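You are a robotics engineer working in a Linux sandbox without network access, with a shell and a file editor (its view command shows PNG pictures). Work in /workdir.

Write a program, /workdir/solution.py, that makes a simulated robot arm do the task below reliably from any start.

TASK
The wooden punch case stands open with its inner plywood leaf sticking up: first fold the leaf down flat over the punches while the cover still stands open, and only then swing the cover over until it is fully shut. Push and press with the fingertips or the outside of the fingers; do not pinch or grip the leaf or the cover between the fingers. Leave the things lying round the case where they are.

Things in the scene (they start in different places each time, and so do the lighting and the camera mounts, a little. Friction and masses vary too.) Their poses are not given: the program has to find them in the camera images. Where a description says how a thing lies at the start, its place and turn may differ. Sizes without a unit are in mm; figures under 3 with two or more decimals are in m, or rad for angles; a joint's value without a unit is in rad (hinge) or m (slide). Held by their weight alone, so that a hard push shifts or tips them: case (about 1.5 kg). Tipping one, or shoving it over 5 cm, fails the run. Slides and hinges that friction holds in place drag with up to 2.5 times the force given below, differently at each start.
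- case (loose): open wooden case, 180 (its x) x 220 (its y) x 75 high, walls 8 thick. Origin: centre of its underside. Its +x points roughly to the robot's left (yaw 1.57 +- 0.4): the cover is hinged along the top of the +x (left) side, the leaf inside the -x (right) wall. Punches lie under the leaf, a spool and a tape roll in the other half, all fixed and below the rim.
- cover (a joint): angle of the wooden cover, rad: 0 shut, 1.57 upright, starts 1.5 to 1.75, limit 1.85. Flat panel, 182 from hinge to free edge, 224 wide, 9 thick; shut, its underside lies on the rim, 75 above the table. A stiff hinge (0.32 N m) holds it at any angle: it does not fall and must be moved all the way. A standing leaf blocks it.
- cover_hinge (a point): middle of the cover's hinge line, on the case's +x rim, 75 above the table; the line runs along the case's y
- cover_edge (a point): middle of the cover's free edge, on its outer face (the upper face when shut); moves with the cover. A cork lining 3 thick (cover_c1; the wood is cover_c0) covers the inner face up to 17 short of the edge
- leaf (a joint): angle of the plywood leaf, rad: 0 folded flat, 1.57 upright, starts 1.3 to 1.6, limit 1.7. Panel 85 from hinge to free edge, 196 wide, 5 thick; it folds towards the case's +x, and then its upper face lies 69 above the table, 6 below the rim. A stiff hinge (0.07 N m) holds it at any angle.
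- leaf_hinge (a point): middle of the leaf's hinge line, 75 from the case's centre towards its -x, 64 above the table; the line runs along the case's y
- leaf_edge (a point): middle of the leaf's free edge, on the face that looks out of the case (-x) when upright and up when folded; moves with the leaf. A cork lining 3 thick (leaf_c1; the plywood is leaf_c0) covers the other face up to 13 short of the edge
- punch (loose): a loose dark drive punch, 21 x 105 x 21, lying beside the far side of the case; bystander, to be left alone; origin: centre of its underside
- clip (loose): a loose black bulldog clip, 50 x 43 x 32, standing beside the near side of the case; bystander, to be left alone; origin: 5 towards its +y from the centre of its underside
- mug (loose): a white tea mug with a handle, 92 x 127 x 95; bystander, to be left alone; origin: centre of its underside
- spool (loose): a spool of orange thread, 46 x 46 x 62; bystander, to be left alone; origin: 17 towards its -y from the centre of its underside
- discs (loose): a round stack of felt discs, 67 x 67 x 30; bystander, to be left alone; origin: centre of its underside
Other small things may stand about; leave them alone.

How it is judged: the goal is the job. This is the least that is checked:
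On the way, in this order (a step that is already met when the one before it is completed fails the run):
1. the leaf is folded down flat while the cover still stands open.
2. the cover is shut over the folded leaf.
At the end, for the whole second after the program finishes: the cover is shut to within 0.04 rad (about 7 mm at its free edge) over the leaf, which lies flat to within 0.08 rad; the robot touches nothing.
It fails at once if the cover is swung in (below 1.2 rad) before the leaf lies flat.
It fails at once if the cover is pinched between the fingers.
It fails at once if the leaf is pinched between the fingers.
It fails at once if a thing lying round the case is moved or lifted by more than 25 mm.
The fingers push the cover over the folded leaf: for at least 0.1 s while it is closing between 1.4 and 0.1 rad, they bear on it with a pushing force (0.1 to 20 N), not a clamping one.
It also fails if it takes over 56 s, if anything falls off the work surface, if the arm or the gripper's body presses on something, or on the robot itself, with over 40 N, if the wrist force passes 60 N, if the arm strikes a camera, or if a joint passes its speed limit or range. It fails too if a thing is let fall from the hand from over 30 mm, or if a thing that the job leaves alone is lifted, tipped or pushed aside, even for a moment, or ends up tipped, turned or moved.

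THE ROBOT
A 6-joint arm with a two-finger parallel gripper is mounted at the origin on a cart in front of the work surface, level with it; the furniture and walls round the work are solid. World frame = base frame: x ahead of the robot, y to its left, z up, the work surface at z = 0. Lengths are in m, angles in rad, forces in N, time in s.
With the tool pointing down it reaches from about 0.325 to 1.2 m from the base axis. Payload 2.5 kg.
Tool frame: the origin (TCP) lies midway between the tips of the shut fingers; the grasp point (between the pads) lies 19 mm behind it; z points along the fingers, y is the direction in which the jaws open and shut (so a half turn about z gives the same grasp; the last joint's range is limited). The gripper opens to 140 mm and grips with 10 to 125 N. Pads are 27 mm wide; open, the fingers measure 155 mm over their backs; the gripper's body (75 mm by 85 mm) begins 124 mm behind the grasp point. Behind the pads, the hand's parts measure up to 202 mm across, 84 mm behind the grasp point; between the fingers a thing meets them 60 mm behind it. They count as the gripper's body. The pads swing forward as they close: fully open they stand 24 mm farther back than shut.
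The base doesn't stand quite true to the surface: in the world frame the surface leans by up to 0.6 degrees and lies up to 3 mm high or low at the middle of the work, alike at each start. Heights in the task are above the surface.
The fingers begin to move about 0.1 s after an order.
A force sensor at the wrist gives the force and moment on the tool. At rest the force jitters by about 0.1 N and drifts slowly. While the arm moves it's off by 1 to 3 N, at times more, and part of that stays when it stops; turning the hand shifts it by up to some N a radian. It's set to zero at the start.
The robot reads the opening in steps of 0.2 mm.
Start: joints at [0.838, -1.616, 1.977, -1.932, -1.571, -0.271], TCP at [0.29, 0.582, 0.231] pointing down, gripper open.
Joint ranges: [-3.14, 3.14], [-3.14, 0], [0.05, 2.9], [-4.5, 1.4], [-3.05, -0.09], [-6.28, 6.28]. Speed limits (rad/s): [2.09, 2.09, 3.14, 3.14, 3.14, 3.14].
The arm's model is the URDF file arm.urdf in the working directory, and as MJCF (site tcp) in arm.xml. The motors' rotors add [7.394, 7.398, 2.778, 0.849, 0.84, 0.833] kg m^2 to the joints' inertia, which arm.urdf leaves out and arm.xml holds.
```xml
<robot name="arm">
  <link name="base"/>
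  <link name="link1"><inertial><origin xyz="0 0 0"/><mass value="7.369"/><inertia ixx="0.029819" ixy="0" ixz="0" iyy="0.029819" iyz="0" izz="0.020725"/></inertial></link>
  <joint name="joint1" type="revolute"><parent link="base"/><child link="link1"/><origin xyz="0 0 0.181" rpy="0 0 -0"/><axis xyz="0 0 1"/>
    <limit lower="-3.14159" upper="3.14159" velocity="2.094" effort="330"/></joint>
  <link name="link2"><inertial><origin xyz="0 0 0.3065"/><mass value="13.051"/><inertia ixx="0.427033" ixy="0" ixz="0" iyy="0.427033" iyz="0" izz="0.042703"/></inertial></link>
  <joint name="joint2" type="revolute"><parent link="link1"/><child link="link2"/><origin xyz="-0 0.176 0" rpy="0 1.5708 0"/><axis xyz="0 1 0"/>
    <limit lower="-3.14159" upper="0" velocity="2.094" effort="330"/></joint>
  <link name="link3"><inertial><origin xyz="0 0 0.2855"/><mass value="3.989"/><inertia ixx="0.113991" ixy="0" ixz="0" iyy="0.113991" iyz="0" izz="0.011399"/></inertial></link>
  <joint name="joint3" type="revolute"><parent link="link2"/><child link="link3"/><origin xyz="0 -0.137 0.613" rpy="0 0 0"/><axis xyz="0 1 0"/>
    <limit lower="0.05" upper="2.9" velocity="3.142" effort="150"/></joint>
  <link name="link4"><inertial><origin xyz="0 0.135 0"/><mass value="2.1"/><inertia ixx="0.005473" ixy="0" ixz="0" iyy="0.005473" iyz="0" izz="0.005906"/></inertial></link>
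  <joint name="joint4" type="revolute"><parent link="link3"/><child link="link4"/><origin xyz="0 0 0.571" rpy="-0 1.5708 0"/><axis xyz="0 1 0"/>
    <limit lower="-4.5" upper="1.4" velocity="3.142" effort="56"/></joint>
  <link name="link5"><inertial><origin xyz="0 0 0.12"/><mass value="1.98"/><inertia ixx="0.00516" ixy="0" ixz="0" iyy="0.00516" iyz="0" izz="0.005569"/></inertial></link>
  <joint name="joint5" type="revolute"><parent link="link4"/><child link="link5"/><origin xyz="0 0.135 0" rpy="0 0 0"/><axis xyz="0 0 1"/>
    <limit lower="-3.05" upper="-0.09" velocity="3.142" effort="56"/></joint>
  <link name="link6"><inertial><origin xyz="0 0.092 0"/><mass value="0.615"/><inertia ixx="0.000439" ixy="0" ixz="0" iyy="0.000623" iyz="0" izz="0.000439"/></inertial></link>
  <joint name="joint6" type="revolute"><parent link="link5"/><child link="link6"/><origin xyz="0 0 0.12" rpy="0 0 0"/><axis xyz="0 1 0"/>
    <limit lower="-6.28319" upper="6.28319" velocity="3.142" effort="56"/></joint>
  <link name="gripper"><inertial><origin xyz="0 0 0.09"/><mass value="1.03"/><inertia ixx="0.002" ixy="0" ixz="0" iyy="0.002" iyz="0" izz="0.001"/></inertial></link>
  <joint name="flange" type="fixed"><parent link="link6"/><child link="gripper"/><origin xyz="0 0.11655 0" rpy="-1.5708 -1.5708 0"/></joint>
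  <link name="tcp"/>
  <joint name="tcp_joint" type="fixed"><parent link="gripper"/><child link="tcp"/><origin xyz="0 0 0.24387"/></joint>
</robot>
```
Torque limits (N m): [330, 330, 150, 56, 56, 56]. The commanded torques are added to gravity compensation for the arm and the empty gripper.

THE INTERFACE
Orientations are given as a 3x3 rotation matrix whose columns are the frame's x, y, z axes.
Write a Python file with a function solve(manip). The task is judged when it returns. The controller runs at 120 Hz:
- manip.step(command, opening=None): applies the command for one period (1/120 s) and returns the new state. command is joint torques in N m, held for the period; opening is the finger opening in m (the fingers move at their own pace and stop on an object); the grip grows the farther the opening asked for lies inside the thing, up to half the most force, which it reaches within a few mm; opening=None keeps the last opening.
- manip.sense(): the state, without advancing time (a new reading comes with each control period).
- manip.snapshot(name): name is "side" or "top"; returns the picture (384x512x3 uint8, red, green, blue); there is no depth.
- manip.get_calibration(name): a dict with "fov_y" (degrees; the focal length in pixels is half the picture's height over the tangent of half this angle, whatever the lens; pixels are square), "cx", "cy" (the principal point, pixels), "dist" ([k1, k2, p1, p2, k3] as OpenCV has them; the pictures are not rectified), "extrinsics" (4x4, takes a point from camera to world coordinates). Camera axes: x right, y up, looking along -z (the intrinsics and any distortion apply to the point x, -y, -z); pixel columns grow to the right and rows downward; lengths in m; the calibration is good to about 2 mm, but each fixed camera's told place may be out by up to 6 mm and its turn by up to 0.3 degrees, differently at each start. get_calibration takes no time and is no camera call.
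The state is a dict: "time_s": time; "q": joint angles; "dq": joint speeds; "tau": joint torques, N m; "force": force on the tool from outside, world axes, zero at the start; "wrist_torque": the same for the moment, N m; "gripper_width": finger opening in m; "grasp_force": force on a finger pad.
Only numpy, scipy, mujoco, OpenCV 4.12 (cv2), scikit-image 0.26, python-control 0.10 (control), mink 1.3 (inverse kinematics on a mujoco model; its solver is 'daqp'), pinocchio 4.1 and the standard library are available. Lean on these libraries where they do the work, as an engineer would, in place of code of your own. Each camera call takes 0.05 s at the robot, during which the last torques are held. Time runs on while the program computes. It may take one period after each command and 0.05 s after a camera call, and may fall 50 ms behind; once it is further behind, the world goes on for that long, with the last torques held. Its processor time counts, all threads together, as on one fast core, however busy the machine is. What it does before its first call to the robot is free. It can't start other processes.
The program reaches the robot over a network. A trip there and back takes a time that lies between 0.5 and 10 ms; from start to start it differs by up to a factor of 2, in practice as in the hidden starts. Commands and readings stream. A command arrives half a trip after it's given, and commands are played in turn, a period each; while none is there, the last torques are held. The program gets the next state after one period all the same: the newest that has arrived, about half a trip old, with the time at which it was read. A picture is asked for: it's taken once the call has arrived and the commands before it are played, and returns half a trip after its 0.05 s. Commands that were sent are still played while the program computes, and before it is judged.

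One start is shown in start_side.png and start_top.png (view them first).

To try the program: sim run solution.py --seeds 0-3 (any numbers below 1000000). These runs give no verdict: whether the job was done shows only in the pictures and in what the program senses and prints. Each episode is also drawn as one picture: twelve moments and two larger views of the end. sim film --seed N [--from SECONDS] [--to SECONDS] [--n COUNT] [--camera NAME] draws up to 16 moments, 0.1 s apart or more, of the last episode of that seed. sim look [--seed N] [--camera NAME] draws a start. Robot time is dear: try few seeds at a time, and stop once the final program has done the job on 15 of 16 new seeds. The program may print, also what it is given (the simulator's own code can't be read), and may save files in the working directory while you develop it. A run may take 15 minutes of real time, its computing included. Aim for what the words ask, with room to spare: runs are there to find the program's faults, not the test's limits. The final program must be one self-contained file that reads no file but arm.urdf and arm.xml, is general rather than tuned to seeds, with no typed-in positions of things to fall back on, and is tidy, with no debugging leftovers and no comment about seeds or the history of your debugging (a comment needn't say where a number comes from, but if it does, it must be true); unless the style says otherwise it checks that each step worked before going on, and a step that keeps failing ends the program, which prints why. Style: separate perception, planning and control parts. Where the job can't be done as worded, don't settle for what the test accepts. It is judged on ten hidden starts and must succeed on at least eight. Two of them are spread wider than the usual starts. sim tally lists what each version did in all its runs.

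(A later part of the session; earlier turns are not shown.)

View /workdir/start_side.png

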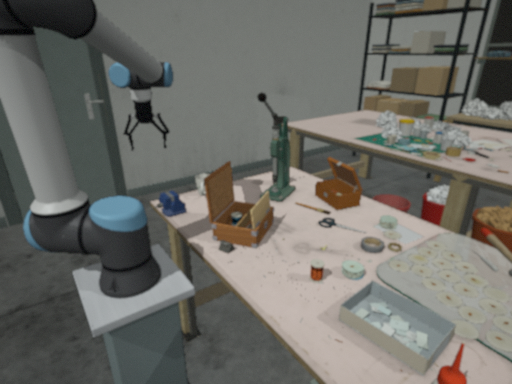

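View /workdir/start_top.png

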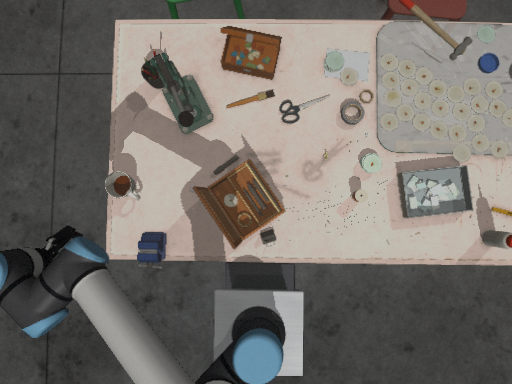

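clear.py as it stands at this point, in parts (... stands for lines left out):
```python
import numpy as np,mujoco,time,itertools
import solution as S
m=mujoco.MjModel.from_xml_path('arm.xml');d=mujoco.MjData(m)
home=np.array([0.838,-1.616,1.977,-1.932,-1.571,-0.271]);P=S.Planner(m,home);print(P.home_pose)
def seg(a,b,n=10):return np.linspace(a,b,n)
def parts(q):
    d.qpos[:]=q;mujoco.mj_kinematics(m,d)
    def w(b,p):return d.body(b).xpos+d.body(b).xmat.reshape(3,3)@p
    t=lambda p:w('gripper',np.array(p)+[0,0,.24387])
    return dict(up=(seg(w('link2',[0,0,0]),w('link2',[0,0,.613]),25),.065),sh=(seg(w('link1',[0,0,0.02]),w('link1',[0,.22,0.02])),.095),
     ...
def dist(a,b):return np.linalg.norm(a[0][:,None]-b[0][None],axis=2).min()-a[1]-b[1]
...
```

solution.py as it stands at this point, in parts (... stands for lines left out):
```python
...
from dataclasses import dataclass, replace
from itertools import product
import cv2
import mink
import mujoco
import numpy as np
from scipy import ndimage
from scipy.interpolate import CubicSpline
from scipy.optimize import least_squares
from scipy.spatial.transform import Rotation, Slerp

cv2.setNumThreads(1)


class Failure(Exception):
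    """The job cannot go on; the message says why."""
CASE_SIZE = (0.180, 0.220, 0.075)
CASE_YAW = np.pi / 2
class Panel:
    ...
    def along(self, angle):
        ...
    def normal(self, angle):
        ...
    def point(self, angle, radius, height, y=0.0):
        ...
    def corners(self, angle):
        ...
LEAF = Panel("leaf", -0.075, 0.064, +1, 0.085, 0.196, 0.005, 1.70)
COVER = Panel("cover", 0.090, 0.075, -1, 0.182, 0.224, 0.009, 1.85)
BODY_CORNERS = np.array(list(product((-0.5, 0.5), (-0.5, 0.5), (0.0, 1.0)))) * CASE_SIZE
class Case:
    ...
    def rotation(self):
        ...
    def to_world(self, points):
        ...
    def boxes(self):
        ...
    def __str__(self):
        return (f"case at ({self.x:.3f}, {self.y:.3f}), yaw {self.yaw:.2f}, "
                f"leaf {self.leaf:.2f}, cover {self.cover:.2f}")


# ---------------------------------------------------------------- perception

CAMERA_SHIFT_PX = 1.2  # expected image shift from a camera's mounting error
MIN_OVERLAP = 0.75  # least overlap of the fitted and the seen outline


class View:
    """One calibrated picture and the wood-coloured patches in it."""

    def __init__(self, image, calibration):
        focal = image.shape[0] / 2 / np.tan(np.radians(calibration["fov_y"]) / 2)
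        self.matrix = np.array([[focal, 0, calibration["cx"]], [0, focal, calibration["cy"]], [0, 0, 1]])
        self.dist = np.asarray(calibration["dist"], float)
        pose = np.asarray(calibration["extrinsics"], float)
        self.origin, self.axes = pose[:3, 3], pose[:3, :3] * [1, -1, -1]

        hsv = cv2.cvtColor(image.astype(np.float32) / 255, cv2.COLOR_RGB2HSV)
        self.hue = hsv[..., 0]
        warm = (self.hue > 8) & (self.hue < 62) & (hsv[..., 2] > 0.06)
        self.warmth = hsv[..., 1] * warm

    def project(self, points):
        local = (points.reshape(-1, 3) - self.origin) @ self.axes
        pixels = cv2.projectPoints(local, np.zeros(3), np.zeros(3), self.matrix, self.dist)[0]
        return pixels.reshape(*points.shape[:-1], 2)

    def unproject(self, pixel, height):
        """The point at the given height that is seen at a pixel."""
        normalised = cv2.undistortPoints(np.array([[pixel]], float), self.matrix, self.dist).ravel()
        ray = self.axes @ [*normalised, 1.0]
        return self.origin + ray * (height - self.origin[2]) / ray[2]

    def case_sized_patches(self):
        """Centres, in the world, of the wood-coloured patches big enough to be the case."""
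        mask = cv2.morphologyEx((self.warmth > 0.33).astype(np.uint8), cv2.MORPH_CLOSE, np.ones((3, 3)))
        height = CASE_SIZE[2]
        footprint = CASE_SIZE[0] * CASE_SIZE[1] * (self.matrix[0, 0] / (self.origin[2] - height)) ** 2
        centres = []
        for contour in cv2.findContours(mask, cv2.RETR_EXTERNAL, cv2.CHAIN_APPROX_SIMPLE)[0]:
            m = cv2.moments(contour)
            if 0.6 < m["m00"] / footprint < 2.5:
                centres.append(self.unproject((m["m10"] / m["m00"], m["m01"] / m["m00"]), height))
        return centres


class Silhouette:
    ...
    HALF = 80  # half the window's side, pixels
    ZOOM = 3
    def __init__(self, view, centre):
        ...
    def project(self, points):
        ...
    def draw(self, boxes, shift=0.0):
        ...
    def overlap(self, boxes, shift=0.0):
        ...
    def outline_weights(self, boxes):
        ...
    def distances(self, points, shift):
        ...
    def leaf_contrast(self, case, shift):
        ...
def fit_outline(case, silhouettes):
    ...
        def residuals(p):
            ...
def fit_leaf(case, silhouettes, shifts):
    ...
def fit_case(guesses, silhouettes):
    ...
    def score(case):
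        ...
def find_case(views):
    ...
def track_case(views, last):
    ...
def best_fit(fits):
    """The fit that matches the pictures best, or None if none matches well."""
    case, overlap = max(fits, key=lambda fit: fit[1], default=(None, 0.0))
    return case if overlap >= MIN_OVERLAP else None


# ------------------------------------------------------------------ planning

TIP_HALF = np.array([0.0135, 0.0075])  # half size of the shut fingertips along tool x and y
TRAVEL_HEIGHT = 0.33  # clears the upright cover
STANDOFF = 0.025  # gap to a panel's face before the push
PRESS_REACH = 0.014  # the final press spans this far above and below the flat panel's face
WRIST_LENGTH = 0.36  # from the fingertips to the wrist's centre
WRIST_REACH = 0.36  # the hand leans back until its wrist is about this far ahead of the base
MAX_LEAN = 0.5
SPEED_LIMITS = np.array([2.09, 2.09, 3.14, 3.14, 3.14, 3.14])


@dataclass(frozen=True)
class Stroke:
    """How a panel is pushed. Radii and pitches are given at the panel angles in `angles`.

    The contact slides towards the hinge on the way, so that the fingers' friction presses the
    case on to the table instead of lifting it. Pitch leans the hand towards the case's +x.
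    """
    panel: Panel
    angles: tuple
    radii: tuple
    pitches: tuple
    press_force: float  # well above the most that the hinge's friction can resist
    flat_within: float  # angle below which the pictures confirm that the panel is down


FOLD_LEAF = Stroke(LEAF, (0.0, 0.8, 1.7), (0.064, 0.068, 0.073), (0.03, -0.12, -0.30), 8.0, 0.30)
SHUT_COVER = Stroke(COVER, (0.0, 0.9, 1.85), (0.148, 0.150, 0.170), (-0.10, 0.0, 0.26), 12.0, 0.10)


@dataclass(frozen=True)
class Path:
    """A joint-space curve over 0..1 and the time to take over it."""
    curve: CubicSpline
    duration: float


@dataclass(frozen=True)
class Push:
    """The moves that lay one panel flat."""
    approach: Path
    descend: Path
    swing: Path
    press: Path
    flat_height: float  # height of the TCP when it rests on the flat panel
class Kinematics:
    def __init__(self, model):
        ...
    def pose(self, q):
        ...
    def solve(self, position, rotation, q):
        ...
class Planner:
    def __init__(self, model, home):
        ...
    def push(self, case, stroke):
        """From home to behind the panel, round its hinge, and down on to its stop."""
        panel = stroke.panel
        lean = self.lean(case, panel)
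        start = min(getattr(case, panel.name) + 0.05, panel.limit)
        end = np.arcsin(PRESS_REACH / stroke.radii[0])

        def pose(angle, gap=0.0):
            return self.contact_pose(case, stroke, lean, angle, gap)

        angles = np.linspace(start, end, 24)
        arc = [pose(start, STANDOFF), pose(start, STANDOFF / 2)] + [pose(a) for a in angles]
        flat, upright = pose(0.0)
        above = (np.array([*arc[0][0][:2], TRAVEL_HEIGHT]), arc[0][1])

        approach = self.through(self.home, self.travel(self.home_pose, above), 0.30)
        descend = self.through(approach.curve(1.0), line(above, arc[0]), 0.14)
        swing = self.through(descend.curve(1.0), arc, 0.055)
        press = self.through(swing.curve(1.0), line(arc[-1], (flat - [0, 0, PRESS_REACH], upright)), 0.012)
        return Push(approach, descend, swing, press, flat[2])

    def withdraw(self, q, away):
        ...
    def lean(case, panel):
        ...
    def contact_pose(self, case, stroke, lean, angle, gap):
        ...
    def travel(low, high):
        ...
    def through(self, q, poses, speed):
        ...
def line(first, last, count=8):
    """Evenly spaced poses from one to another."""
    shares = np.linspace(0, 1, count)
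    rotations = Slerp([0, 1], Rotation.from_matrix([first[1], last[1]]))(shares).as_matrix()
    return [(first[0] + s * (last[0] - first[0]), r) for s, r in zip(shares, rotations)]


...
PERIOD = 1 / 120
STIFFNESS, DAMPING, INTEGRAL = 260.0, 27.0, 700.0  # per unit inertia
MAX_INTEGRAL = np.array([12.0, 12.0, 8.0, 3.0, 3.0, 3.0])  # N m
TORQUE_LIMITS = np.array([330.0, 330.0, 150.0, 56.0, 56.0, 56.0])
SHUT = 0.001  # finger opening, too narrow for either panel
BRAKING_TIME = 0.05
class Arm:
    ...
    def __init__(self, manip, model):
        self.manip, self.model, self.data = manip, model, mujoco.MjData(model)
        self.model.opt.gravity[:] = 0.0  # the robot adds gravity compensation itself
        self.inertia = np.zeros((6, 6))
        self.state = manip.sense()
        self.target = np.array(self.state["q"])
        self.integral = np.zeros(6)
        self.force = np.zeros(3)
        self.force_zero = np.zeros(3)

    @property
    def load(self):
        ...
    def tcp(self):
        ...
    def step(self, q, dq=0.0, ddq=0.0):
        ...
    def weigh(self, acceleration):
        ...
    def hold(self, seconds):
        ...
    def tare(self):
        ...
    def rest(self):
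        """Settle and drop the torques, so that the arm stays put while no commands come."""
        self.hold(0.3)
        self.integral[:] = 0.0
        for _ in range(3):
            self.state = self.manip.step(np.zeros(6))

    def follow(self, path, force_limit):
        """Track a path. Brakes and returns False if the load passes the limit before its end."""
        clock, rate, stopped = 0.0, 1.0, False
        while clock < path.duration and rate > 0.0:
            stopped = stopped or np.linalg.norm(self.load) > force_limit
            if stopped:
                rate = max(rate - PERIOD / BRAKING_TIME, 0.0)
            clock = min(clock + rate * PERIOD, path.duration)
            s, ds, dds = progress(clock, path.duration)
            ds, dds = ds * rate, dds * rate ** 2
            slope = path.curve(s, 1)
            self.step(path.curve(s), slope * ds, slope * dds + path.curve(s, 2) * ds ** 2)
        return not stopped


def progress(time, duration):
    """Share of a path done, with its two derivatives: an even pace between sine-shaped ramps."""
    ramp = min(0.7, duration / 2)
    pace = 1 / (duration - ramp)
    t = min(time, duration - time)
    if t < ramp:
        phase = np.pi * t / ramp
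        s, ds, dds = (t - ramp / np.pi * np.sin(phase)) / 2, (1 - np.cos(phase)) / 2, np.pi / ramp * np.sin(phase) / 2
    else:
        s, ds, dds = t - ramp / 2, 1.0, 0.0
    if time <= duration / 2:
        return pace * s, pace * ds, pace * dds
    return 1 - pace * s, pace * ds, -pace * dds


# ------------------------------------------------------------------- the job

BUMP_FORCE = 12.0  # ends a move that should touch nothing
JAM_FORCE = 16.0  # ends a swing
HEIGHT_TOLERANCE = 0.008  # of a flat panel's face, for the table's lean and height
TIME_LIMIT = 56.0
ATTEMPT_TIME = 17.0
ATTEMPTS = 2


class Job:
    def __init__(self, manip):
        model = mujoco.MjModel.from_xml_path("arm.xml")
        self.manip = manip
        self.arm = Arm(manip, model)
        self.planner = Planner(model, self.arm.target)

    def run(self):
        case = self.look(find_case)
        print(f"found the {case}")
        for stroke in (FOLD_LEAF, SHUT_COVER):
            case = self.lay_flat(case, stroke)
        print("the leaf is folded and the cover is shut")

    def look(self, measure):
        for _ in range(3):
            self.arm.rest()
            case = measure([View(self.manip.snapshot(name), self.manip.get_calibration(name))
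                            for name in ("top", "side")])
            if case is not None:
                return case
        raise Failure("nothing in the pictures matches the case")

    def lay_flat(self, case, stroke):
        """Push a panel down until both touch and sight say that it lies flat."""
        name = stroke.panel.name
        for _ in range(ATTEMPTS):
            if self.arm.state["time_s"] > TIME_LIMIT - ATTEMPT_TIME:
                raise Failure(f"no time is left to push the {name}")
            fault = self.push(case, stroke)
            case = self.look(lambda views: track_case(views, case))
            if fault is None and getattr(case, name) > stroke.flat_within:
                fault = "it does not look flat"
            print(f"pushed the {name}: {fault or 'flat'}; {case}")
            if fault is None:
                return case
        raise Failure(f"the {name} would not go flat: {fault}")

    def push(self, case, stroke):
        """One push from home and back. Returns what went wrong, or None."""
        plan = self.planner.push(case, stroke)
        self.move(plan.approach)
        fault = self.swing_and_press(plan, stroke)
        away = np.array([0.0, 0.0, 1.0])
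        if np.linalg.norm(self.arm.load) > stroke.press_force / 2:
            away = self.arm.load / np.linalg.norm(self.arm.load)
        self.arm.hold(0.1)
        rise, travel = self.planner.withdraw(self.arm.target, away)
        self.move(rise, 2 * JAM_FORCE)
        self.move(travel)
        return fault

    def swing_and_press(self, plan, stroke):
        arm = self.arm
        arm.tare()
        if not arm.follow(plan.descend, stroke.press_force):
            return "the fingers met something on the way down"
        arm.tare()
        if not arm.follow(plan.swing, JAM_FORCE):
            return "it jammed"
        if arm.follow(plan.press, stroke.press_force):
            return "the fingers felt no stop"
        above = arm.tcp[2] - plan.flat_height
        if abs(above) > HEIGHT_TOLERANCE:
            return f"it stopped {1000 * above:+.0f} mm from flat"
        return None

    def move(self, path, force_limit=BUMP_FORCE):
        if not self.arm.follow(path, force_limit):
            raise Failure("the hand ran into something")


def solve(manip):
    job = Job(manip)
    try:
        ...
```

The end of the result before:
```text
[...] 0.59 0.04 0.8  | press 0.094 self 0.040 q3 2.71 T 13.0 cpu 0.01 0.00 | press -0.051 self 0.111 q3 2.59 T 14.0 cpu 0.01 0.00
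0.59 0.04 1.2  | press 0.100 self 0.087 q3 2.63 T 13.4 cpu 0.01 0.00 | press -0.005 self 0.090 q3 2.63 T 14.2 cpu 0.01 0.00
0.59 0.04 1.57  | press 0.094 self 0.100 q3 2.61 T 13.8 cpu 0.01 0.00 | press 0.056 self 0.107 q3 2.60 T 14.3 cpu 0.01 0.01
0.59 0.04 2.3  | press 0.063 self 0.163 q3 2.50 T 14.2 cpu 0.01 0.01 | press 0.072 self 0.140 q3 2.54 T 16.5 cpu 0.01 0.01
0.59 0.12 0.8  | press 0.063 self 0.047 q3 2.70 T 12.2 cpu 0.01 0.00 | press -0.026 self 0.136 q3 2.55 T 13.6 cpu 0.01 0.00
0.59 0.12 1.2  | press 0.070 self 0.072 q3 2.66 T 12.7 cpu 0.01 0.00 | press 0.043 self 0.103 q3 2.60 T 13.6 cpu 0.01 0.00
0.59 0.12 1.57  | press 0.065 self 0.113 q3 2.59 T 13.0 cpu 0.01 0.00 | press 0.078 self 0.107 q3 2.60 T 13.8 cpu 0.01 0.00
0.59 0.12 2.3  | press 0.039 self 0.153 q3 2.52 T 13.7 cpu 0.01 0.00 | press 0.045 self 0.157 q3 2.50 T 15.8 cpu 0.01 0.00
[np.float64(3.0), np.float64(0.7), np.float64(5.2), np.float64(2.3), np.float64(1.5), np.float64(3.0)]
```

```bash
cd /workdir; sed '/^for x,y,yaw/,$d' clear.py > cl.py; cat > c2.py <<'E'
from cl import *
from dataclasses import replace
for x,y,yaw in [(.55,.04,.8),(.55,-.06,.8),(.58,.04,.8),(.55,.04,1.17),(.43,.04,.8),(.56,.09,1.57),(.56,.09,2.3)]:
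  c=S.Case(x,y,yaw,1.75,1.6);print(x,y,yaw)
  for pitch in(.26,0.1,-.05,-.2,-.35):
    o=''
    for lean in(0,.15,.3,.45,.6):
        P.lean=lambda *a:lean
        pl=P.push(c,replace(S.SHUT_COVER,pitches=(min(-.1,pitch),min(0,pitch),pitch)));a=(9,'');b=9
        for p in [pl.approach,pl.descend,pl.swing]:
            for s in np.linspace(0,1,14):
                k=parts(p.curve(s))
                a=min(a,*[(dist(k[n],o),n) for n in k for o in press]);b=min(b,*[dist(k[n],k[o]) for n in('w1','w2','w3','body','kn') for o in('up','sh')])
        o+=' | %4d %4s %4d'%(a[0]*1e3,a[1],b*1e3)
    print('  %5.2f'%pitch,o)
E
python c2.py
```

```text
(array([0.28986283, 0.58207977, 0.23129264]), array([[ 4.45553703e-01,  8.95255168e-01,  2.86013072e-04],
       [ 8.95255203e-01, -4.45553724e-01,  8.04706133e-06],
       [ 1.34638363e-04,  2.52469293e-04, -9.99999959e-01]]))
0.55 0.04 0.8
   0.26  |  -65 body  219 |  -70 body  188 |  -54 body  146 |  -33 body  104 |  -31   kn   68
   0.10  |  -56 body  219 |  -65 body  188 |  -43 body  146 |  -22   kn  104 |  -17   kn   68
  -0.05  |  -54 body  218 |  -62 body  187 |  -42 body  145 |  -18 body  102 |   -7   kn   66
  -0.20  |  -39 body  199 |  -39 body  164 |  -28 body  116 |  -11 body   73 |    4   kn   38
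  -0.35  |  -18 body  172 |  -15 body  127 |   -9 body   76 |    2 body   31 |   17 body   -3
0.55 -0.06 0.8
   0.26  |  -51 body  228 |  -43 body  193 |  -54   w3  145 |  -54   w3   93 |  -39 body   48
   0.10  |  -30 body  228 |  -21 body  193 |  -26   w3  145 |  -19 body   93 |  -11 body   48
  -0.05  |  -10 body  227 |   -2 body  192 |    0 body  144 |    4 body   92 |    8 body   47
  -0.20  |    9 body  213 |   15 body  177 |   20 body  122 |   23 body   69 |   30 body   23
  -0.35  |   28 body  195 |   32 body  152 |   38 body   94 |   41 body   38 |   45 body  -11
0.58 0.04 0.8
   0.26  |  -61 body  237 |  -69 body  208 |  -71 body  172 |  -51 body  130 |  -41   kn   96
   0.10  |  -64 body  237 |  -72 body  208 |  -61 body  172 |  -42 body  130 |  -35   kn   96
  -0.05  |  -71 body  236 |  -69 body  207 |  -62 body  170 |  -40 body  129 |  -22   kn   94
  -0.20  |  -63 body  217 |  -53 body  186 |  -56 body  141 |  -36 body  100 |  -14 body   67
  -0.35  |  -40 body  190 |  -32 body  150 |  -34 body  100 |  -23 body   58 |   -5 body   26
0.55 0.04 1.17
   0.26  |  -32   w3  235 |  -16   kn  198 |   -2   kn  146 |   13   kn   87 |   30   kn   33
   0.10  |  -34   w3  235 |   -4   kn  198 |    7   kn  146 |   21   kn   87 |   37   kn   33
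  -0.05  |  -34 body  235 |   -2 body  198 |    9   kn  145 |   22   kn   87 |   37   kn   32
  -0.20  |  -23 body  227 |    3 body  188 |   16   kn  133 |   26   kn   72 |   40   kn   15
  -0.35  |   -5 body  218 |   15 body  177 |   27   kn  117 |   36   kn   54 |   49   kn   -6
0.43 0.04 0.8
   0.26  |  -11   w3  151 |   15 body  109 |   37   kn   62 |   47   kn   16 |   61   kn  -28
   0.10  |   10   w3  151 |   41 body  109 |   55   kn   62 |   65   kn   16 |   78   kn  -28
  -0.05  |   36 body  150 |   55 body  108 |   68   kn   61 |   77   kn   15 |   88   kn  -29
Traceback (most recent call last):
  File "/workdir/c2.py", line 9, in <module>
    pl=P.push(c,replace(S.SHUT_COVER,pitches=(min(-.1,pitch),min(0,pitch),pitch)));a=(9,'');b=9
  File "/workdir/solution.py", line 367, in push
    press = self.through(swing.curve(1.0), line(arc[-1], (flat - [0, 0, PRESS_REACH], upright)), 0.012)
  File "/workdir/solution.py", line 409, in through
    joints.append(self.kinematics.solve(position, rotation, joints[-1]))
                  ~~~~~~~~~~~~~~~~~~~~~^^^^^^^^^^^^^^^^^^^^^^^^^^^^^^^^
  File "/workdir/solution.py", line 340, in solve
    raise Failure(f"the arm cannot reach {np.round(position, 3)}")
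solution.Failure: the arm cannot reach [0.403 0.003 0.089]
```

```bash
cd /workdir; cat > /tmp/b.py <<'E'
import cv2,pickle,glob,numpy as np,sys
sys.path.insert(0,'.')
import solution as S
D=[pickle.load(open(f,'rb')) for f in sorted(glob.glob('data/*'))]
rows=[]
for n in('top','side'):
  r=[]
  for d in [D[i] for i in (0,2,4,6,7)]:
    v=S.View(d[n],d['c'+n]);c=v.project(np.array([.74,.22,.27])).astype(int)
    im=cv2.resize(d[n][c[1]-60:c[1]+60,c[0]-40:c[0]+40,::-1],None,fx=5,fy=5,interpolation=cv2.INTER_CUBIC)
    for p in([.655,.185,.496],[.76,.24,.38],[.75,.225,.38],[.75,.225,.1]):
        u=(v.project(np.array(p))-c+[40,60]+.5)*5;cv2.circle(im,tuple(u.astype(int)),3,(0,0,255),-1)
    r.append(im)
  rows.append(np.hstack(r))
cv2.imwrite('/tmp/z.png',np.vstack(rows))
E
python /tmp/b.py
```

View /tmp/z.png

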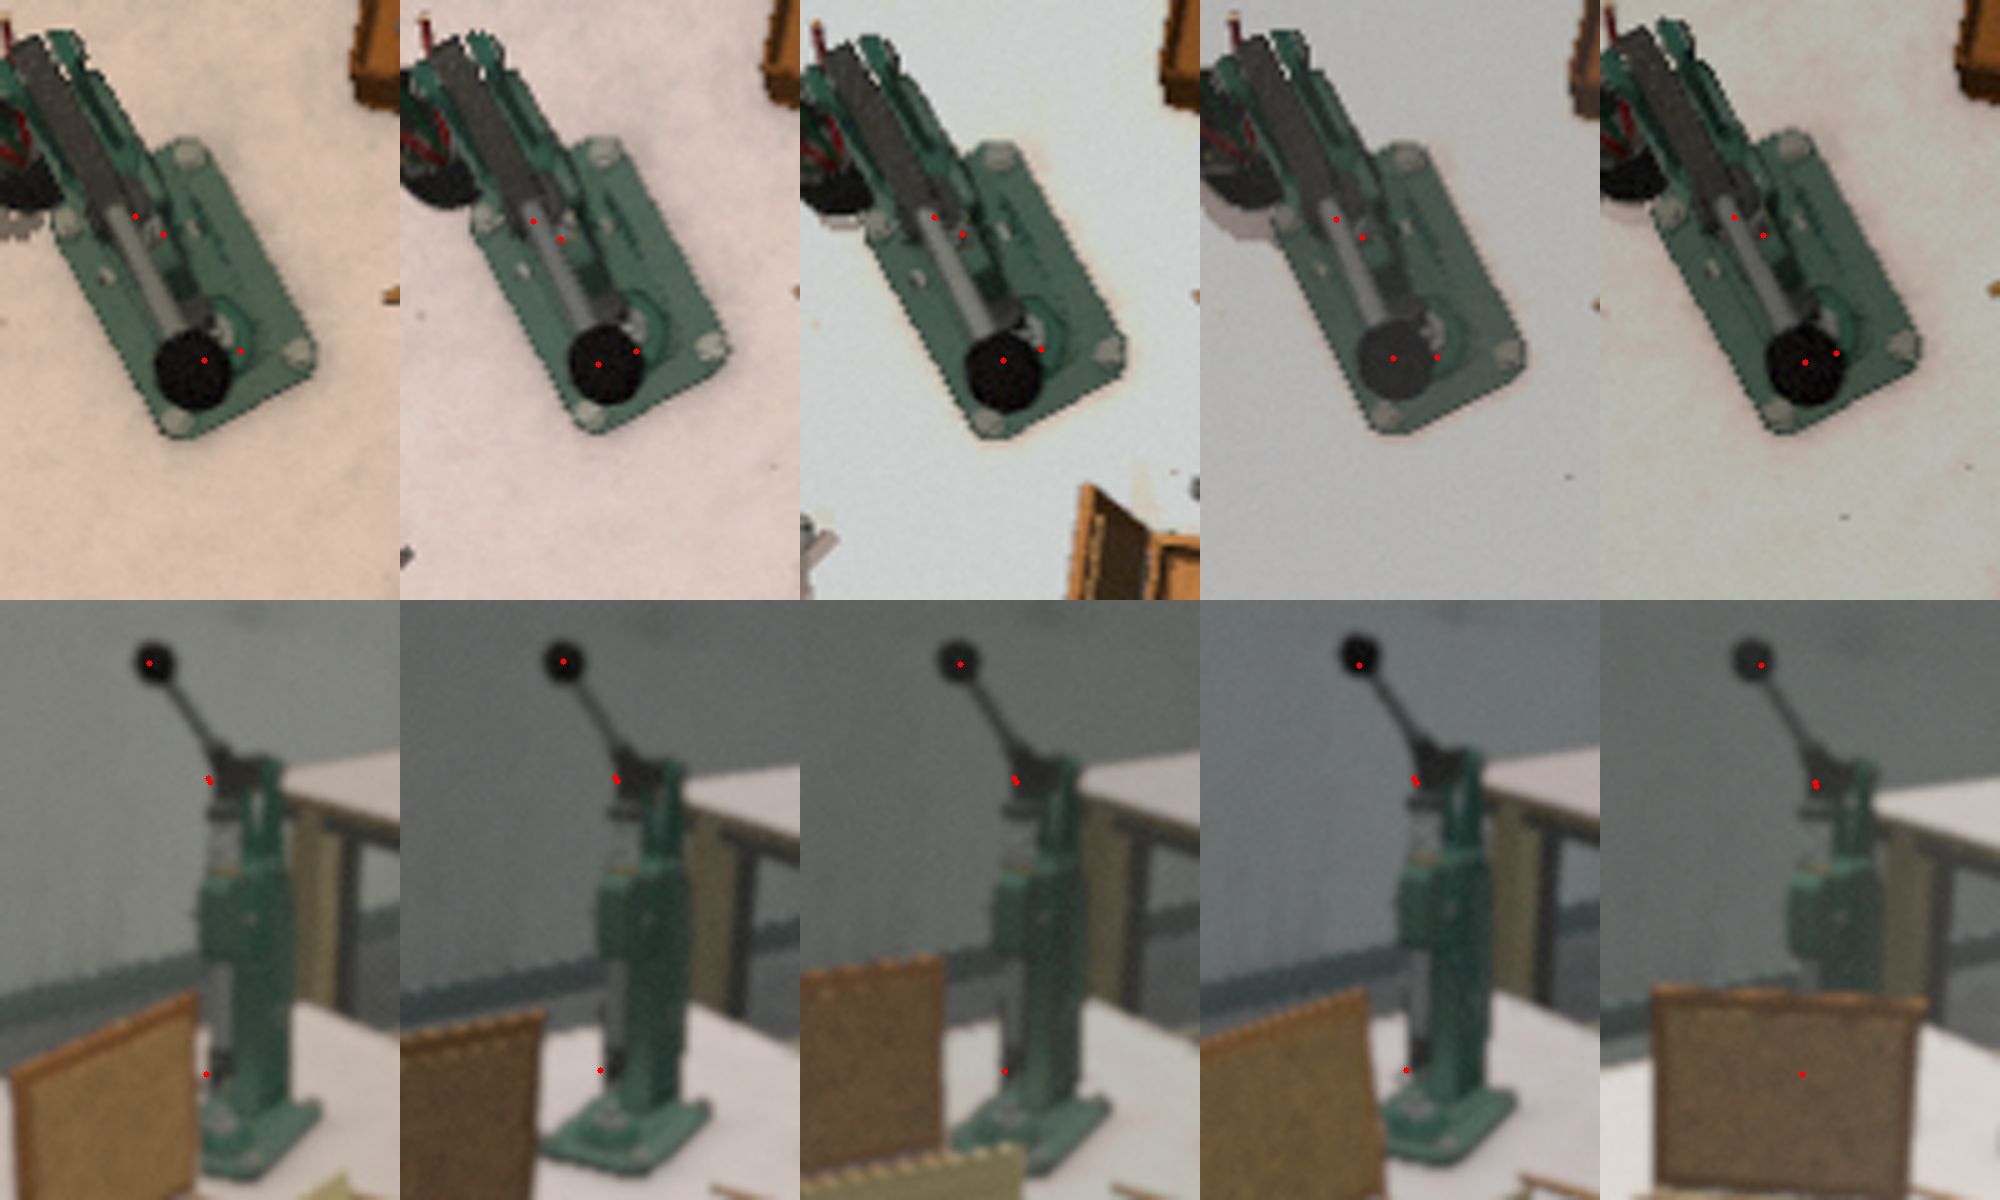

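```bash
cd /workdir; python - <<'E'
s=open('perc.py').read()
s=s.replace("""        hsv = cv2.cvtColor(image.astype""","""        self.grey = cv2.cvtColor(image, cv2.COLOR_RGB2GRAY)
        hsv = cv2.cvtColor(image.astype""")
a=s.index("    def unproject");b=s.index("    def case_sized")
s=s[:a]+'''    def ray(self, pixel):
        normalised = cv2.undistortPoints(np.array([[pixel]], float), self.matrix, self.dist).ravel()
        ray = self.axes @ [*normalised, 1.0]
        return ray / np.linalg.norm(ray)

    def unproject(self, pixel, height):
        """The point at the given height that is seen at a pixel."""
        ray = self.ray(pixel)
        return self.origin + ray * (height - self.origin[2]) / ray[2]

    def dark_discs(self):
        """Ray and angular radius of each dark round spot."""
        params = cv2.SimpleBlobDetector_Params()
        params.minThreshold, params.maxThreshold, params.thresholdStep = 10, 110, 4
        params.minArea, params.maxArea, params.minDistBetweenBlobs = 20, 400, 4
        params.minInertiaRatio, params.minConvexity = 0.5, 0.85
        spots = cv2.SimpleBlobDetector_create(params).detect(cv2.GaussianBlur(self.grey, (0, 0), 0.8))
        return [(self.ray(spot.pt), spot.size / 2 / self.matrix[0, 0]) for spot in spots]

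'''+s[b:]
s+='''def find_knobs(views):
    """Centres of the dark balls that stand higher than the open case, such as the press's lever knob."""
    first, second = views
    knobs = []
    for (a, size_a), (b, size_b) in product(first.dark_discs(), second.dark_discs()):
        ranges = np.linalg.lstsq(np.column_stack([a, -b]), second.origin - first.origin, rcond=None)[0]
        on_a, on_b = first.origin + ranges[0] * a, second.origin + ranges[1] * b
        radii = ranges * [size_a, size_b]
        if (np.linalg.norm(on_a - on_b) < 0.025 and on_a[2] > COVER.hinge_z + COVER.length
                and 0.01 < radii.min() and radii.max() < min(KNOB_RADIUS, 1.5 * radii.min())):
            knobs.append((on_a + on_b) / 2)
    return np.reshape(knobs, (-1, 3))


'''
s=s.replace("MIN_OVERLAP = 0.75  # least overlap of the fitted and the seen outline\n","MIN_OVERLAP = 0.72  # least overlap of the fitted and the seen outline\nKNOB_RADIUS = 0.025  # upper bound\n")
open('perc.py','w').write(s)
E
cat > plan.py <<'E'
# ------------------------------------------------------------------ planning

TIP_HALF = np.array([0.0135, 0.0075])  # half size of the shut fingertips along tool x and y
OVER_COVER = 0.31  # travel height that clears the upright cover
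STANDOFF = 0.022  # gap to a panel's face before the push
PRESS_REACH = 0.012  # the final press spans this far above and below the flat panel's face
AMPLE_CLEARANCE = 0.06
LEAST_CLEARANCE = 0.0
SPEED_LIMITS = np.array([2.09, 2.09, 3.14, 3.14, 3.14, 3.14])

# Capsules round the arm: body, the two ends in its frame, radius.
UPPER_ARM = [("link1", (0, 0, 0.02), (0, 0.22, 0.02), 0.095),
             ("link2", (0, 0, 0), (0, 0, 0.613), 0.065)]
WRIST_AND_HAND = [("link4", (0, -0.05, 0), (0, 0.135, 0), 0.05),
                  ("link5", (0, 0, -0.06), (0, 0, 0.12), 0.05),
                  ("link6", (0, -0.06, 0), (0, 0.116, 0), 0.05),
                  ("gripper", (0, 0, 0), (0, 0, 0.08), 0.048),
                  ("gripper", (0, -0.045, 0.13), (0, 0.045, 0.13), 0.025)]


@dataclass(frozen=True)
class Stroke:
    """How a panel is pushed.

    The fingertips slide towards the hinge, most of all at the start, so that their friction
    presses the case on to the table instead of helping to tip it.
    """
    panel: Panel
    radii: tuple  # of the fingertips about the hinge, at the start and at the end
    pitches: tuple  # choices for the hand's lean towards the case's +x at the start, best first
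    end_pitch: float
    press_force: float  # well above the most that the hinge's friction can resist
    flat_within: float  # angle below which the pictures confirm that the panel is down


FOLD_LEAF = Stroke(LEAF, (0.074, 0.065), (-0.2, -0.05), 0.02, 8.0, 0.30)
SHUT_COVER = Stroke(COVER, (0.169, 0.145), (-0.1, 0.05, -0.25, -0.4), -0.05, 12.0, 0.10)


@dataclass(frozen=True)
class Posture:
    """The freedom left in a stroke, used to keep clear of obstacles."""
    pitch: float
    lean: float  # of the hand along the hinge, towards the case's +y, the robot's side
    offset: float  # of the contact along the hinge, the same way


@dataclass(frozen=True)
class Path:
    """A stretch of a joint-space curve and the time to take over it."""
    curve: CubicSpline
    length: float  # of the TCP's way along the whole curve
    duration: float
    start: float = 0.0
    end: float = 1.0

    def timed(self, speed):
        """The same path at a mean TCP speed, slowed if the joints need it."""
        span = abs(self.end - self.start)
        slope = np.abs(self.curve(np.linspace(0, 1, 50), 1)) / SPEED_LIMITS
        return replace(self, duration=max(span * self.length / speed, 3.5 * span * slope.max(), 0.6))

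    def back_from(self, share, speed):
        return replace(self, start=share, end=self.start).timed(speed)


@dataclass(frozen=True)
class Push:
    """The moves that lay one panel flat."""
    travel: Path
    approach: Path
    swing: Path
    press: Path
    flat_height: float  # height of the TCP when it rests on the flat panel
    clearance: float


class Kinematics:
    def __init__(self, model):
        self.configuration = mink.Configuration(model)
        self.task = mink.FrameTask("tcp", "site", position_cost=1.0, orientation_cost=0.3)
        self.limits = [mink.ConfigurationLimit(model)]

    def pose(self, q):
        self.configuration.update(q)
        frame = self.configuration.get_transform_frame_to_world("tcp", "site")
        return frame.translation().copy(), frame.rotation().as_matrix()

    def solve(self, position, rotation, q):
        self.configuration.update(q)
        self.task.set_target(mink.SE3.from_rotation_and_translation(mink.SO3.from_matrix(rotation), position))
        for _ in range(12):
            if np.linalg.norm(self.task.compute_error(self.configuration)) < 2e-5:
                return self.configuration.q.copy()
            step = mink.solve_ik(self.configuration, [self.task], 1.0, "daqp", 1e-8, limits=self.limits)
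            self.configuration.integrate_inplace(step, 1.0)
        raise Failure(f"the arm cannot reach {np.round(position, 3)}")

    def clearance(self, q, knobs):
        """Least gap from the wrist and hand to the upper arm and to the knobs."""
        self.configuration.update(q)
        hand, hand_radii = self.spheres(WRIST_AND_HAND, 6)
        arm, arm_radii = self.spheres(UPPER_ARM, 16)
        radii = np.r_[arm_radii, np.full(len(knobs), KNOB_RADIUS)]
        return (cdist(hand, np.vstack([arm, knobs])) - hand_radii[:, None] - radii).min()

    def spheres(self, capsules, count):
        centres = []
        for name, first, last, _ in capsules:
            body = self.configuration.data.body(name)
            centres.append(body.xpos + np.linspace(first, last, count) @ body.xmat.reshape(3, 3).T)
        return np.vstack(centres), np.repeat([capsule[3] for capsule in capsules], count)


class Planner:
    def __init__(self, model, home, knobs):
        self.kinematics = Kinematics(model)
        self.home, self.knobs = home, knobs
        self.home_pose = self.kinematics.pose(home)

    def push(self, case, stroke):
        """The plainest push with ample clearance, or failing that the one with the most."""
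        best = None
        for offset, pitch, lean in product((0.0, 0.03, 0.055), stroke.pitches, (0.15, 0.3, 0.45, 0.6, 0.0)):
            try:
                push = self.push_with(case, stroke, Posture(pitch, lean, offset))
            except Failure:
                continue
            if push.clearance >= AMPLE_CLEARANCE:
                return push
            if best is None or push.clearance > best.clearance + 0.002:
                best = push
        if best is None or best.clearance < LEAST_CLEARANCE:
            raise Failure(f"there is no clear way to push the {stroke.panel.name}")
        return best

    def push_with(self, case, stroke, posture):
        """From home to behind the panel, round its hinge, and down on to its stop."""
        panel = stroke.panel
        start = panel.limit if panel is LEAF else max(case.cover, 1.3)
        end = np.arcsin(PRESS_REACH / stroke.radii[1])

        def pose(angle, gap=0.0):
            return self.contact_pose(case, stroke, posture, angle, angle / start, gap)

        arc = [pose(start, STANDOFF), pose(start, STANDOFF / 2)] + [pose(a) for a in np.linspace(start, end, 14)]
        flat, rotation = pose(0.0)
        entry = (self.entry(case, panel, arc[0][0]), arc[0][1])

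        travel = self.through(self.home, climb(self.home_pose, entry), 0.30)
        approach = self.through(travel.curve(1.0), line(entry, arc[0]), 0.11)
        swing = self.through(approach.curve(1.0), arc, 0.055)
        press = self.through(swing.curve(1.0), line(arc[-1], (flat - [0, 0, PRESS_REACH], rotation)), 0.010)
        clearance = min(self.kinematics.clearance(q, self.knobs)
                        for path in (travel, approach, swing) for q in path.curve(path.curve.x))
        return Push(travel, approach, swing, press, flat[2], clearance)

    def entry(self, case, panel, standoff):
        """Where the travel ends: above the leaf, or level with the cover's back on the side of home."""
        if panel is LEAF:
            return np.array([*standoff[:2], OVER_COVER])
        homewards = (self.home_pose[0] - standoff) * [1, 1, 0]
        return standoff + 0.05 * homewards / np.linalg.norm(homewards) + 0.01 * case.rotation[:, 0]

    def contact_pose(self, case, stroke, posture, angle, remaining, gap):
        """Tool pose with the fingers `gap` off the panel and the jaws along its hinge."""
        panel = stroke.panel
        radius = stroke.radii[1] + (stroke.radii[0] - stroke.radii[1]) * remaining ** 3
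        pitch = stroke.end_pitch + (posture.pitch - stroke.end_pitch) * remaining
        down = np.diag([-1.0, 1.0, -1.0])
        if case.rotation[:, 1] @ self.home_pose[1][:, 1] < 0:
            down = np.diag([1.0, -1.0, -1.0])
        tool = Rotation.from_euler("xy", [-posture.lean, pitch]).as_matrix() @ down
        leading_corner = tool[:, :2] @ (-np.tanh(tool[:, :2].T @ panel.normal(angle) / 0.02) * TIP_HALF)
        tcp = panel.point(angle, radius, panel.thickness + gap, posture.offset) - leading_corner
        return case.to_world(tcp), case.rotation @ tool

    def through(self, q, poses, speed):
        """The joint path from q through the poses."""
        joints = [q]
        for position, rotation in poses[1:]:
            joints.append(self.kinematics.solve(position, rotation, joints[-1]))
        run = np.r_[0.0, np.cumsum(np.linalg.norm(np.diff([p for p, _ in poses], axis=0), axis=1))]
        return Path(CubicSpline(run / run[-1], joints), run[-1], 0.0).timed(speed)


def line(first, last, count=5):
    """Evenly spaced poses from one to another."""
    shares = np.linspace(0, 1, count)
    rotations = Slerp([0, 1], Rotation.from_matrix([first[1], last[1]]))(shares).as_matrix()
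    return [(first[0] + s * (last[0] - first[0]), r) for s, r in zip(shares, rotations)]


def climb(first, last, count=13):
    """Like a line, but at its final height from half way on."""
    poses = line(first, last, count)
    for share, (position, _) in zip(np.linspace(0, 1, count), poses):
        position[2] = last[0][2] + (first[0][2] - last[0][2]) * max(1 - 2 * share, 0.0) ** 2
    return poses


E
sed -i 's/^from scipy.spatial.transform/from scipy.spatial.distance import cdist\n&/' head.py
python - <<'E'
s=open('/workdir/ctl.py').read()
a=s.index("    def follow");b=s.index("def progress")
s=s[:a]+'''    def follow(self, path, force_limit):
        """Track a path. Brakes and returns False if the load passes the limit before its end."""
        clock, rate, stopped = 0.0, 1.0, False
        span = path.end - path.start
        while clock < path.duration and rate > 0.0:
            stopped = stopped or np.linalg.norm(self.load) > force_limit
            if stopped:
                rate = max(rate - PERIOD / BRAKING_TIME, 0.0)
            clock = min(clock + rate * PERIOD, path.duration)
            s, ds, dds = progress(clock, path.duration)
            s, ds, dds = path.start + span * s, span * ds * rate, span * dds * rate ** 2
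            slope = path.curve(s, 1)
            self.step(path.curve(s), slope * ds, slope * dds + path.curve(s, 2) * ds ** 2)
        self.trail.append((path, s))
        return not stopped

    def retrace(self, speeds, force_limit):
        """Go back the way the arm came. Returns False if it ran into something."""
        trail, self.trail = self.trail, []
        clear = all(self.follow(path.back_from(share, speed), force_limit)
                    for (path, share), speed in reversed(list(zip(trail, speeds))))
        self.trail = []
        return clear


'''+s[b:]
s=s.replace("        self.force_zero = np.zeros(3)\n","        self.force_zero = np.zeros(3)\n        self.trail = []  # paths followed since home, and how far\n")
a=s.index("# ------------------------------------------------------------------- the job")
s=s[:a]+'''# ------------------------------------------------------------------- the job

BUMP_FORCE = 10.0  # ends a move that should touch nothing
JAM_FORCE = 16.0  # ends a swing
RETREAT_FORCE = 28.0  # a retreat starts under load
RETREAT_SPEEDS = (0.32, 0.20, 0.20, 0.04)  # along the travel, the approach, the swing and the press
HEIGHT_TOLERANCE = 0.008  # of a flat panel's face, for the table's lean and height
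TIME_LIMIT = 56.0
ATTEMPT_TIME = 17.0
ATTEMPTS = 2


class Job:
    def __init__(self, manip):
        self.manip = manip
        self.model = mujoco.MjModel.from_xml_path("arm.xml")
        self.arm = Arm(manip, self.model)

    def run(self):
        case, views = self.look(find_case)
        knobs = find_knobs(views)
        print(f"found the {case}; overhead knobs at {np.round(knobs, 3).tolist()}")
        planner = Planner(self.model, self.arm.target, knobs)
        for stroke in (FOLD_LEAF, SHUT_COVER):
            case = self.lay_flat(planner, case, stroke)
        print("the leaf is folded and the cover is shut")

    def look(self, measure):
        for _ in range(3):
            self.arm.rest()
            views = [View(self.manip.snapshot(name), self.manip.get_calibration(name)) for name in ("top", "side")]
            case = measure(views)
            if case is not None:
                return case, views
        raise Failure("nothing in the pictures matches the case")

    def lay_flat(self, planner, case, stroke):
        """Push a panel down until both touch and sight say that it lies flat."""
        name = stroke.panel.name
        for _ in range(ATTEMPTS):
            if self.arm.state["time_s"] > TIME_LIMIT - ATTEMPT_TIME:
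                raise Failure(f"no time is left to push the {name}")
            fault = self.push(planner.push(case, stroke), stroke)
            if not self.arm.retrace(RETREAT_SPEEDS, RETREAT_FORCE):
                raise Failure("the hand ran into something on its way back")
            case, _ = self.look(lambda views: track_case(views, case))
            if fault is None and getattr(case, name) > stroke.flat_within:
                fault = "it does not look flat"
            print(f"pushed the {name}: {fault or 'flat'}; {case}")
            if fault is None:
                return case
        raise Failure(f"the {name} would not go flat: {fault}")

    def push(self, plan, stroke):
        """Carry out one push. Returns what went wrong, or None."""
        arm = self.arm
        for path in (plan.travel, plan.approach):
            arm.tare()
            if not arm.follow(path, BUMP_FORCE):
                return "the hand met something on its way there"
        arm.tare()
        if not arm.follow(plan.swing, JAM_FORCE):
            return "it jammed"
        if arm.follow(plan.press, stroke.press_force):
            return "the fingers felt no stop"
        above = arm.tcp[2] - plan.flat_height
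        if abs(above) > HEIGHT_TOLERANCE:
            return f"it stopped {1000 * above:+.0f} mm from flat"
        return None


def solve(manip):
    job = Job(manip)
    try:
        job.run()
    except Failure as failure:
        print(f"stopped: {failure}")
    job.arm.rest()
'''
open('/workdir/ctl.py','w').write(s)
E
cat head.py perc.py plan.py ctl.py > solution.py
sed -i 's/S.Planner(m,home)/S.Planner(m,home,np.array([[.655,.187,.497]]))/; s/^press=.*/press=[(seg([.655,.187,.497],[.655,.187,.497]),.02),(seg([.655,.187,.497],[.76,.245,.40]),.008),(seg([.79,.25,.38],[.79,.25,.1]),.05)]/' cl.py
cat > c3.py <<'E'
from cl import *
import pickle,glob
for f in sorted(glob.glob('data/*')):
    D=pickle.load(open(f,'rb'));t=time.process_time();print(S.find_knobs([S.View(D[n],D['c'+n]) for n in('top','side')]).round(3).tolist(),round(time.process_time()-t,2))
pw=P.push_with;M={}
def w(c,s,p):
    r=pw(c,s,p);M[id(r)]=p;return r
P.push_with=w;S.LEAST_CLEARANCE=-1
for x,y,yaw in itertools.product((.40,.5,.55,.58),(-.07,.02,.1),(.8,1.17,1.57,2.3)):
    c=S.Case(x,y,yaw,1.75,1.6);out=''
    for st in(S.FOLD_LEAF,S.SHUT_COVER):
        t=time.process_time();pl=P.push(c,st);t=time.process_time()-t
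        ps=[pl.travel,pl.approach,pl.swing,pl.press];a=b=9
        for p in ps:
            for s in np.linspace(0,1,14):
                k=parts(p.curve(s))
                a=min(a,*[dist(k[n],o) for n in k for o in press])
        out+=' | clr %3d press %3d %s T %.1f cpu %.2f'%(pl.clearance*1e3,a*1e3,tuple(vars(M[id(pl)]).values()),sum(p.duration for p in ps),t)
    print(x,y,yaw,out)
E
python c3.py
```

```text
(array([0.28986283, 0.58207977, 0.23129264]), array([[ 4.45553703e-01,  8.95255168e-01,  2.86013072e-04],
       [ 8.95255203e-01, -4.45553724e-01,  8.04706133e-06],
       [ 1.34638363e-04,  2.52469293e-04, -9.99999959e-01]]))
[[0.655, 0.187, 0.494], [0.093, -0.375, 0.386]] 0.02
[[0.654, 0.185, 0.505]] 0.02
[[0.654, 0.181, 0.495], [0.187, -0.206, 0.277]] 0.02
[[0.657, 0.186, 0.495], [0.085, -0.378, 0.373]] 0.01
[[0.65, 0.183, 0.497]] 0.02
[[0.65, 0.183, 0.504], [0.965, -0.337, 0.411]] 0.02
[[0.653, 0.182, 0.503]] 0.01
[[0.65, 0.186, 0.5], [0.833, 0.323, 0.364], [0.09, -0.38, 0.368]] 0.02
0.4 -0.07 0.8  | clr  79 press 293 (-0.2, 0.15, 0.0) T 12.6 cpu 0.02 | clr 105 press 144 (-0.1, 0.15, 0.0) T 9.9 cpu 0.01
0.4 -0.07 1.17  | clr 104 press 269 (-0.2, 0.15, 0.0) T 11.8 cpu 0.01 | clr 118 press 187 (-0.1, 0.15, 0.0) T 10.1 cpu 0.01
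0.4 -0.07 1.57  | clr 116 press 238 (-0.2, 0.15, 0.0) T 11.1 cpu 0.01 | clr 141 press 243 (-0.1, 0.15, 0.0) T 10.6 cpu 0.01
0.4 -0.07 2.3  | clr 152 press 182 (-0.2, 0.15, 0.0) T 10.1 cpu 0.01 | clr 104 press 291 (-0.1, 0.15, 0.0) T 12.0 cpu 0.01
0.4 0.02 0.8  | clr  71 press 263 (-0.05, 0.15, 0.0) T 11.0 cpu 0.07 | clr  99 press 122 (-0.1, 0.15, 0.0) T 9.5 cpu 0.02
0.4 0.02 1.17  | clr  98 press 266 (-0.2, 0.15, 0.0) T 11.2 cpu 0.01 | clr 107 press 171 (-0.1, 0.15, 0.0) T 9.6 cpu 0.01
0.4 0.02 1.57  | clr 105 press 232 (-0.2, 0.15, 0.0) T 10.5 cpu 0.01 | clr 124 press 229 (-0.1, 0.15, 0.0) T 9.9 cpu 0.01
0.4 0.02 2.3  | clr 137 press 167 (-0.2, 0.15, 0.0) T 9.8 cpu 0.01 | clr 118 press 268 (-0.1, 0.15, 0.0) T 11.5 cpu 0.01
0.4 0.1 0.8  | clr  74 press 239 (-0.05, 0.15, 0.0) T 10.5 cpu 0.07 | clr 105 press 124 (-0.1, 0.15, 0.0) T 9.3 cpu 0.01
0.4 0.1 1.17  | clr  78 press 250 (-0.2, 0.15, 0.0) T 10.7 cpu 0.01 | clr 107 press 177 (-0.1, 0.15, 0.0) T 9.2 cpu 0.01
0.4 0.1 1.57  | clr 107 press 224 (-0.2, 0.15, 0.0) T 10.0 cpu 0.01 | clr 121 press 218 (-0.1, 0.15, 0.0) T 9.4 cpu 0.01
0.4 0.1 2.3  | clr 134 press 151 (-0.2, 0.15, 0.0) T 9.5 cpu 0.01 | clr 152 press 226 (-0.1, 0.15, 0.0) T 10.8 cpu 0.01
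0.5 -0.07 0.8  | clr 155 press 235 (-0.2, 0.15, 0.0) T 10.7 cpu 0.01 | clr  70 press  75 (-0.1, 0.3, 0.0) T 9.9 cpu 0.03
0.5 -0.07 1.17  | clr 173 press 218 (-0.2, 0.15, 0.0) T 10.5 cpu 0.01 | clr  96 press 101 (-0.1, 0.15, 0.0) T 9.8 cpu 0.01
0.5 -0.07 1.57  | clr 182 press 188 (-0.2, 0.15, 0.0) T 10.3 cpu 0.01 | clr 151 press 155 (-0.1, 0.15, 0.0) T 10.0 cpu 0.01
0.5 -0.07 2.3  | clr 123 press 129 (-0.2, 0.15, 0.0) T 9.9 cpu 0.01 | clr 197 press 244 (-0.1, 0.15, 0.0) T 11.2 cpu 0.01
0.5 0.02 0.8  | clr 132 press 176 (-0.2, 0.15, 0.0) T 10.1 cpu 0.01 | clr  69 press  73 (-0.1, 0.45, 0.0) T 9.7 cpu 0.04
0.5 0.02 1.17  | clr 169 press 193 (-0.2, 0.15, 0.0) T 10.0 cpu 0.01 | clr  68 press  73 (-0.1, 0.15, 0.0) T 9.5 cpu 0.01
0.5 0.02 1.57  | clr 170 press 175 (-0.2, 0.15, 0.0) T 9.8 cpu 0.01 | clr 126 press 131 (-0.1, 0.15, 0.0) T 9.6 cpu 0.01
0.5 0.02 2.3  | clr 103 press 109 (-0.2, 0.15, 0.0) T 9.6 cpu 0.01 | clr 183 press 188 (-0.1, 0.15, 0.0) T 10.9 cpu 0.01
0.5 0.1 0.8  | clr 121 press 142 (-0.2, 0.15, 0.0) T 9.6 cpu 0.01 | clr  61 press  65 (-0.1, 0.3, 0.0) T 9.5 cpu 0.02
0.5 0.1 1.17  | clr 158 press 155 (-0.2, 0.15, 0.0) T 9.5 cpu 0.01 | clr  78 press  83 (-0.1, 0.15, 0.0) T 9.3 cpu 0.01
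0.5 0.1 1.57  | clr 155 press 160 (-0.2, 0.15, 0.0) T 9.3 cpu 0.01 | clr 114 press 119 (-0.1, 0.15, 0.0) T 9.3 cpu 0.01
0.5 0.1 2.3  | clr  81 press  87 (-0.2, 0.15, 0.0) T 9.4 cpu 0.01 | clr 136 press 141 (-0.1, 0.15, 0.0) T 10.5 cpu 0.01
0.55 -0.07 0.8  | clr 176 press 204 (-0.2, 0.15, 0.0) T 10.2 cpu 0.01 | clr  63 press  67 (-0.25, 0.3, 0.0) T 10.1 cpu 0.15
0.55 -0.07 1.17  | clr 188 press 193 (-0.2, 0.15, 0.0) T 10.1 cpu 0.01 | clr  79 press  84 (-0.1, 0.3, 0.0) T 9.8 cpu 0.03
0.55 -0.07 1.57  | clr 158 press 163 (-0.2, 0.15, 0.0) T 10.0 cpu 0.01 | clr 108 press 113 (-0.1, 0.15, 0.0) T 9.9 cpu 0.01
0.55 -0.07 2.3  | clr  98 press 105 (-0.2, 0.15, 0.0) T 9.8 cpu 0.01 | clr 200 press 205 (-0.1, 0.15, 0.0) T 11.0 cpu 0.01
0.55 0.02 0.8  | clr 145 press 136 (-0.2, 0.15, 0.0) T 9.6 cpu 0.01 | clr  70 press  74 (-0.25, 0.6, 0.0) T 9.8 cpu 0.18
0.55 0.02 1.17  | clr 163 press 155 (-0.2, 0.15, 0.0) T 9.6 cpu 0.01 | clr  84 press  87 (-0.1, 0.45, 0.0) T 9.6 cpu 0.04
0.55 0.02 1.57  | clr 142 press 147 (-0.2, 0.15, 0.0) T 9.5 cpu 0.01 | clr  77 press  82 (-0.1, 0.15, 0.0) T 9.5 cpu 0.01
0.55 0.02 2.3  | clr  76 press  83 (-0.2, 0.15, 0.0) T 9.5 cpu 0.02 | clr 146 press 151 (-0.1, 0.15, 0.0) T 10.7 cpu 0.01
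0.55 0.1 0.8  | clr 102 press  94 (-0.2, 0.15, 0.0) T 9.1 cpu 0.01 | clr  92 press  81 (-0.1, 0.6, 0.0) T 9.6 cpu 0.05
0.55 0.1 1.17  | clr 114 press 109 (-0.2, 0.15, 0.0) T 9.2 cpu 0.01 | clr  69 press  73 (-0.1, 0.3, 0.0) T 9.4 cpu 0.03
0.55 0.1 1.57  | clr 120 press 119 (-0.2, 0.15, 0.0) T 9.1 cpu 0.01 | clr  66 press  71 (-0.1, 0.15, 0.0) T 9.3 cpu 0.01
0.55 0.1 2.3  | clr  62 press  69 (-0.2, 0.3, 0.0) T 9.4 cpu 0.03 | clr  96 press 101 (-0.1, 0.15, 0.0) T 10.4 cpu 0.01
0.58 -0.07 0.8  | clr 191 press 189 (-0.2, 0.15, 0.0) T 9.9 cpu 0.01 | clr  63 press  68 (-0.25, 0.6, 0.0) T 10.1 cpu 0.19
0.58 -0.07 1.17  | clr 173 press 178 (-0.2, 0.15, 0.0) T 10.0 cpu 0.01 | clr  78 press  82 (-0.1, 0.45, 0.0) T 9.9 cpu 0.04
0.58 -0.07 1.57  | clr 143 press 149 (-0.2, 0.15, 0.0) T 9.9 cpu 0.01 | clr  83 press  88 (-0.1, 0.15, 0.0) T 9.8 cpu 0.01
0.58 -0.07 2.3  | clr  84 press  92 (-0.2, 0.15, 0.0) T 9.7 cpu 0.01 | clr 176 press 182 (-0.1, 0.15, 0.0) T 10.9 cpu 0.01
0.58 0.02 0.8  | clr 124 press 115 (-0.2, 0.15, 0.0) T 9.4 cpu 0.01 | clr  64 press  68 (-0.4, 0.6, 0.0) T 9.9 cpu 0.25
0.58 0.02 1.17  | clr 143 press 135 (-0.2, 0.15, 0.0) T 9.5 cpu 0.01 | clr  66 press  91 (-0.1, 0.6, 0.0) T 9.7 cpu 0.05
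0.58 0.02 1.57  | clr 126 press 131 (-0.2, 0.15, 0.0) T 9.4 cpu 0.01 | clr  84 press  88 (-0.1, 0.3, 0.0) T 9.6 cpu 0.03
0.58 0.02 2.3  | clr  62 press  69 (-0.2, 0.15, 0.0) T 9.5 cpu 0.01 | clr 125 press 130 (-0.1, 0.15, 0.0) T 10.6 cpu 0.01
0.58 0.1 0.8  | clr  74 press  67 (-0.2, 0.15, 0.0) T 9.0 cpu 0.01 | clr  73 press  52 (-0.1, 0.6, 0.0) T 9.7 cpu 0.06
0.58 0.1 1.17  | clr  88 press  83 (-0.2, 0.15, 0.0) T 9.1 cpu 0.01 | clr  74 press  77 (-0.1, 0.45, 0.0) T 9.5 cpu 0.04
0.58 0.1 1.57  | clr  97 press  95 (-0.2, 0.15, 0.0) T 9.0 cpu 0.01 | clr  71 press  75 (-0.1, 0.3, 0.0) T 9.3 cpu 0.03
0.58 0.1 2.3  | clr  69 press  76 (-0.2, 0.6, 0.0) T 9.5 cpu 0.06 | clr  73 press  77 (-0.1, 0.15, 0.0) T 10.4 cpu 0.01
```

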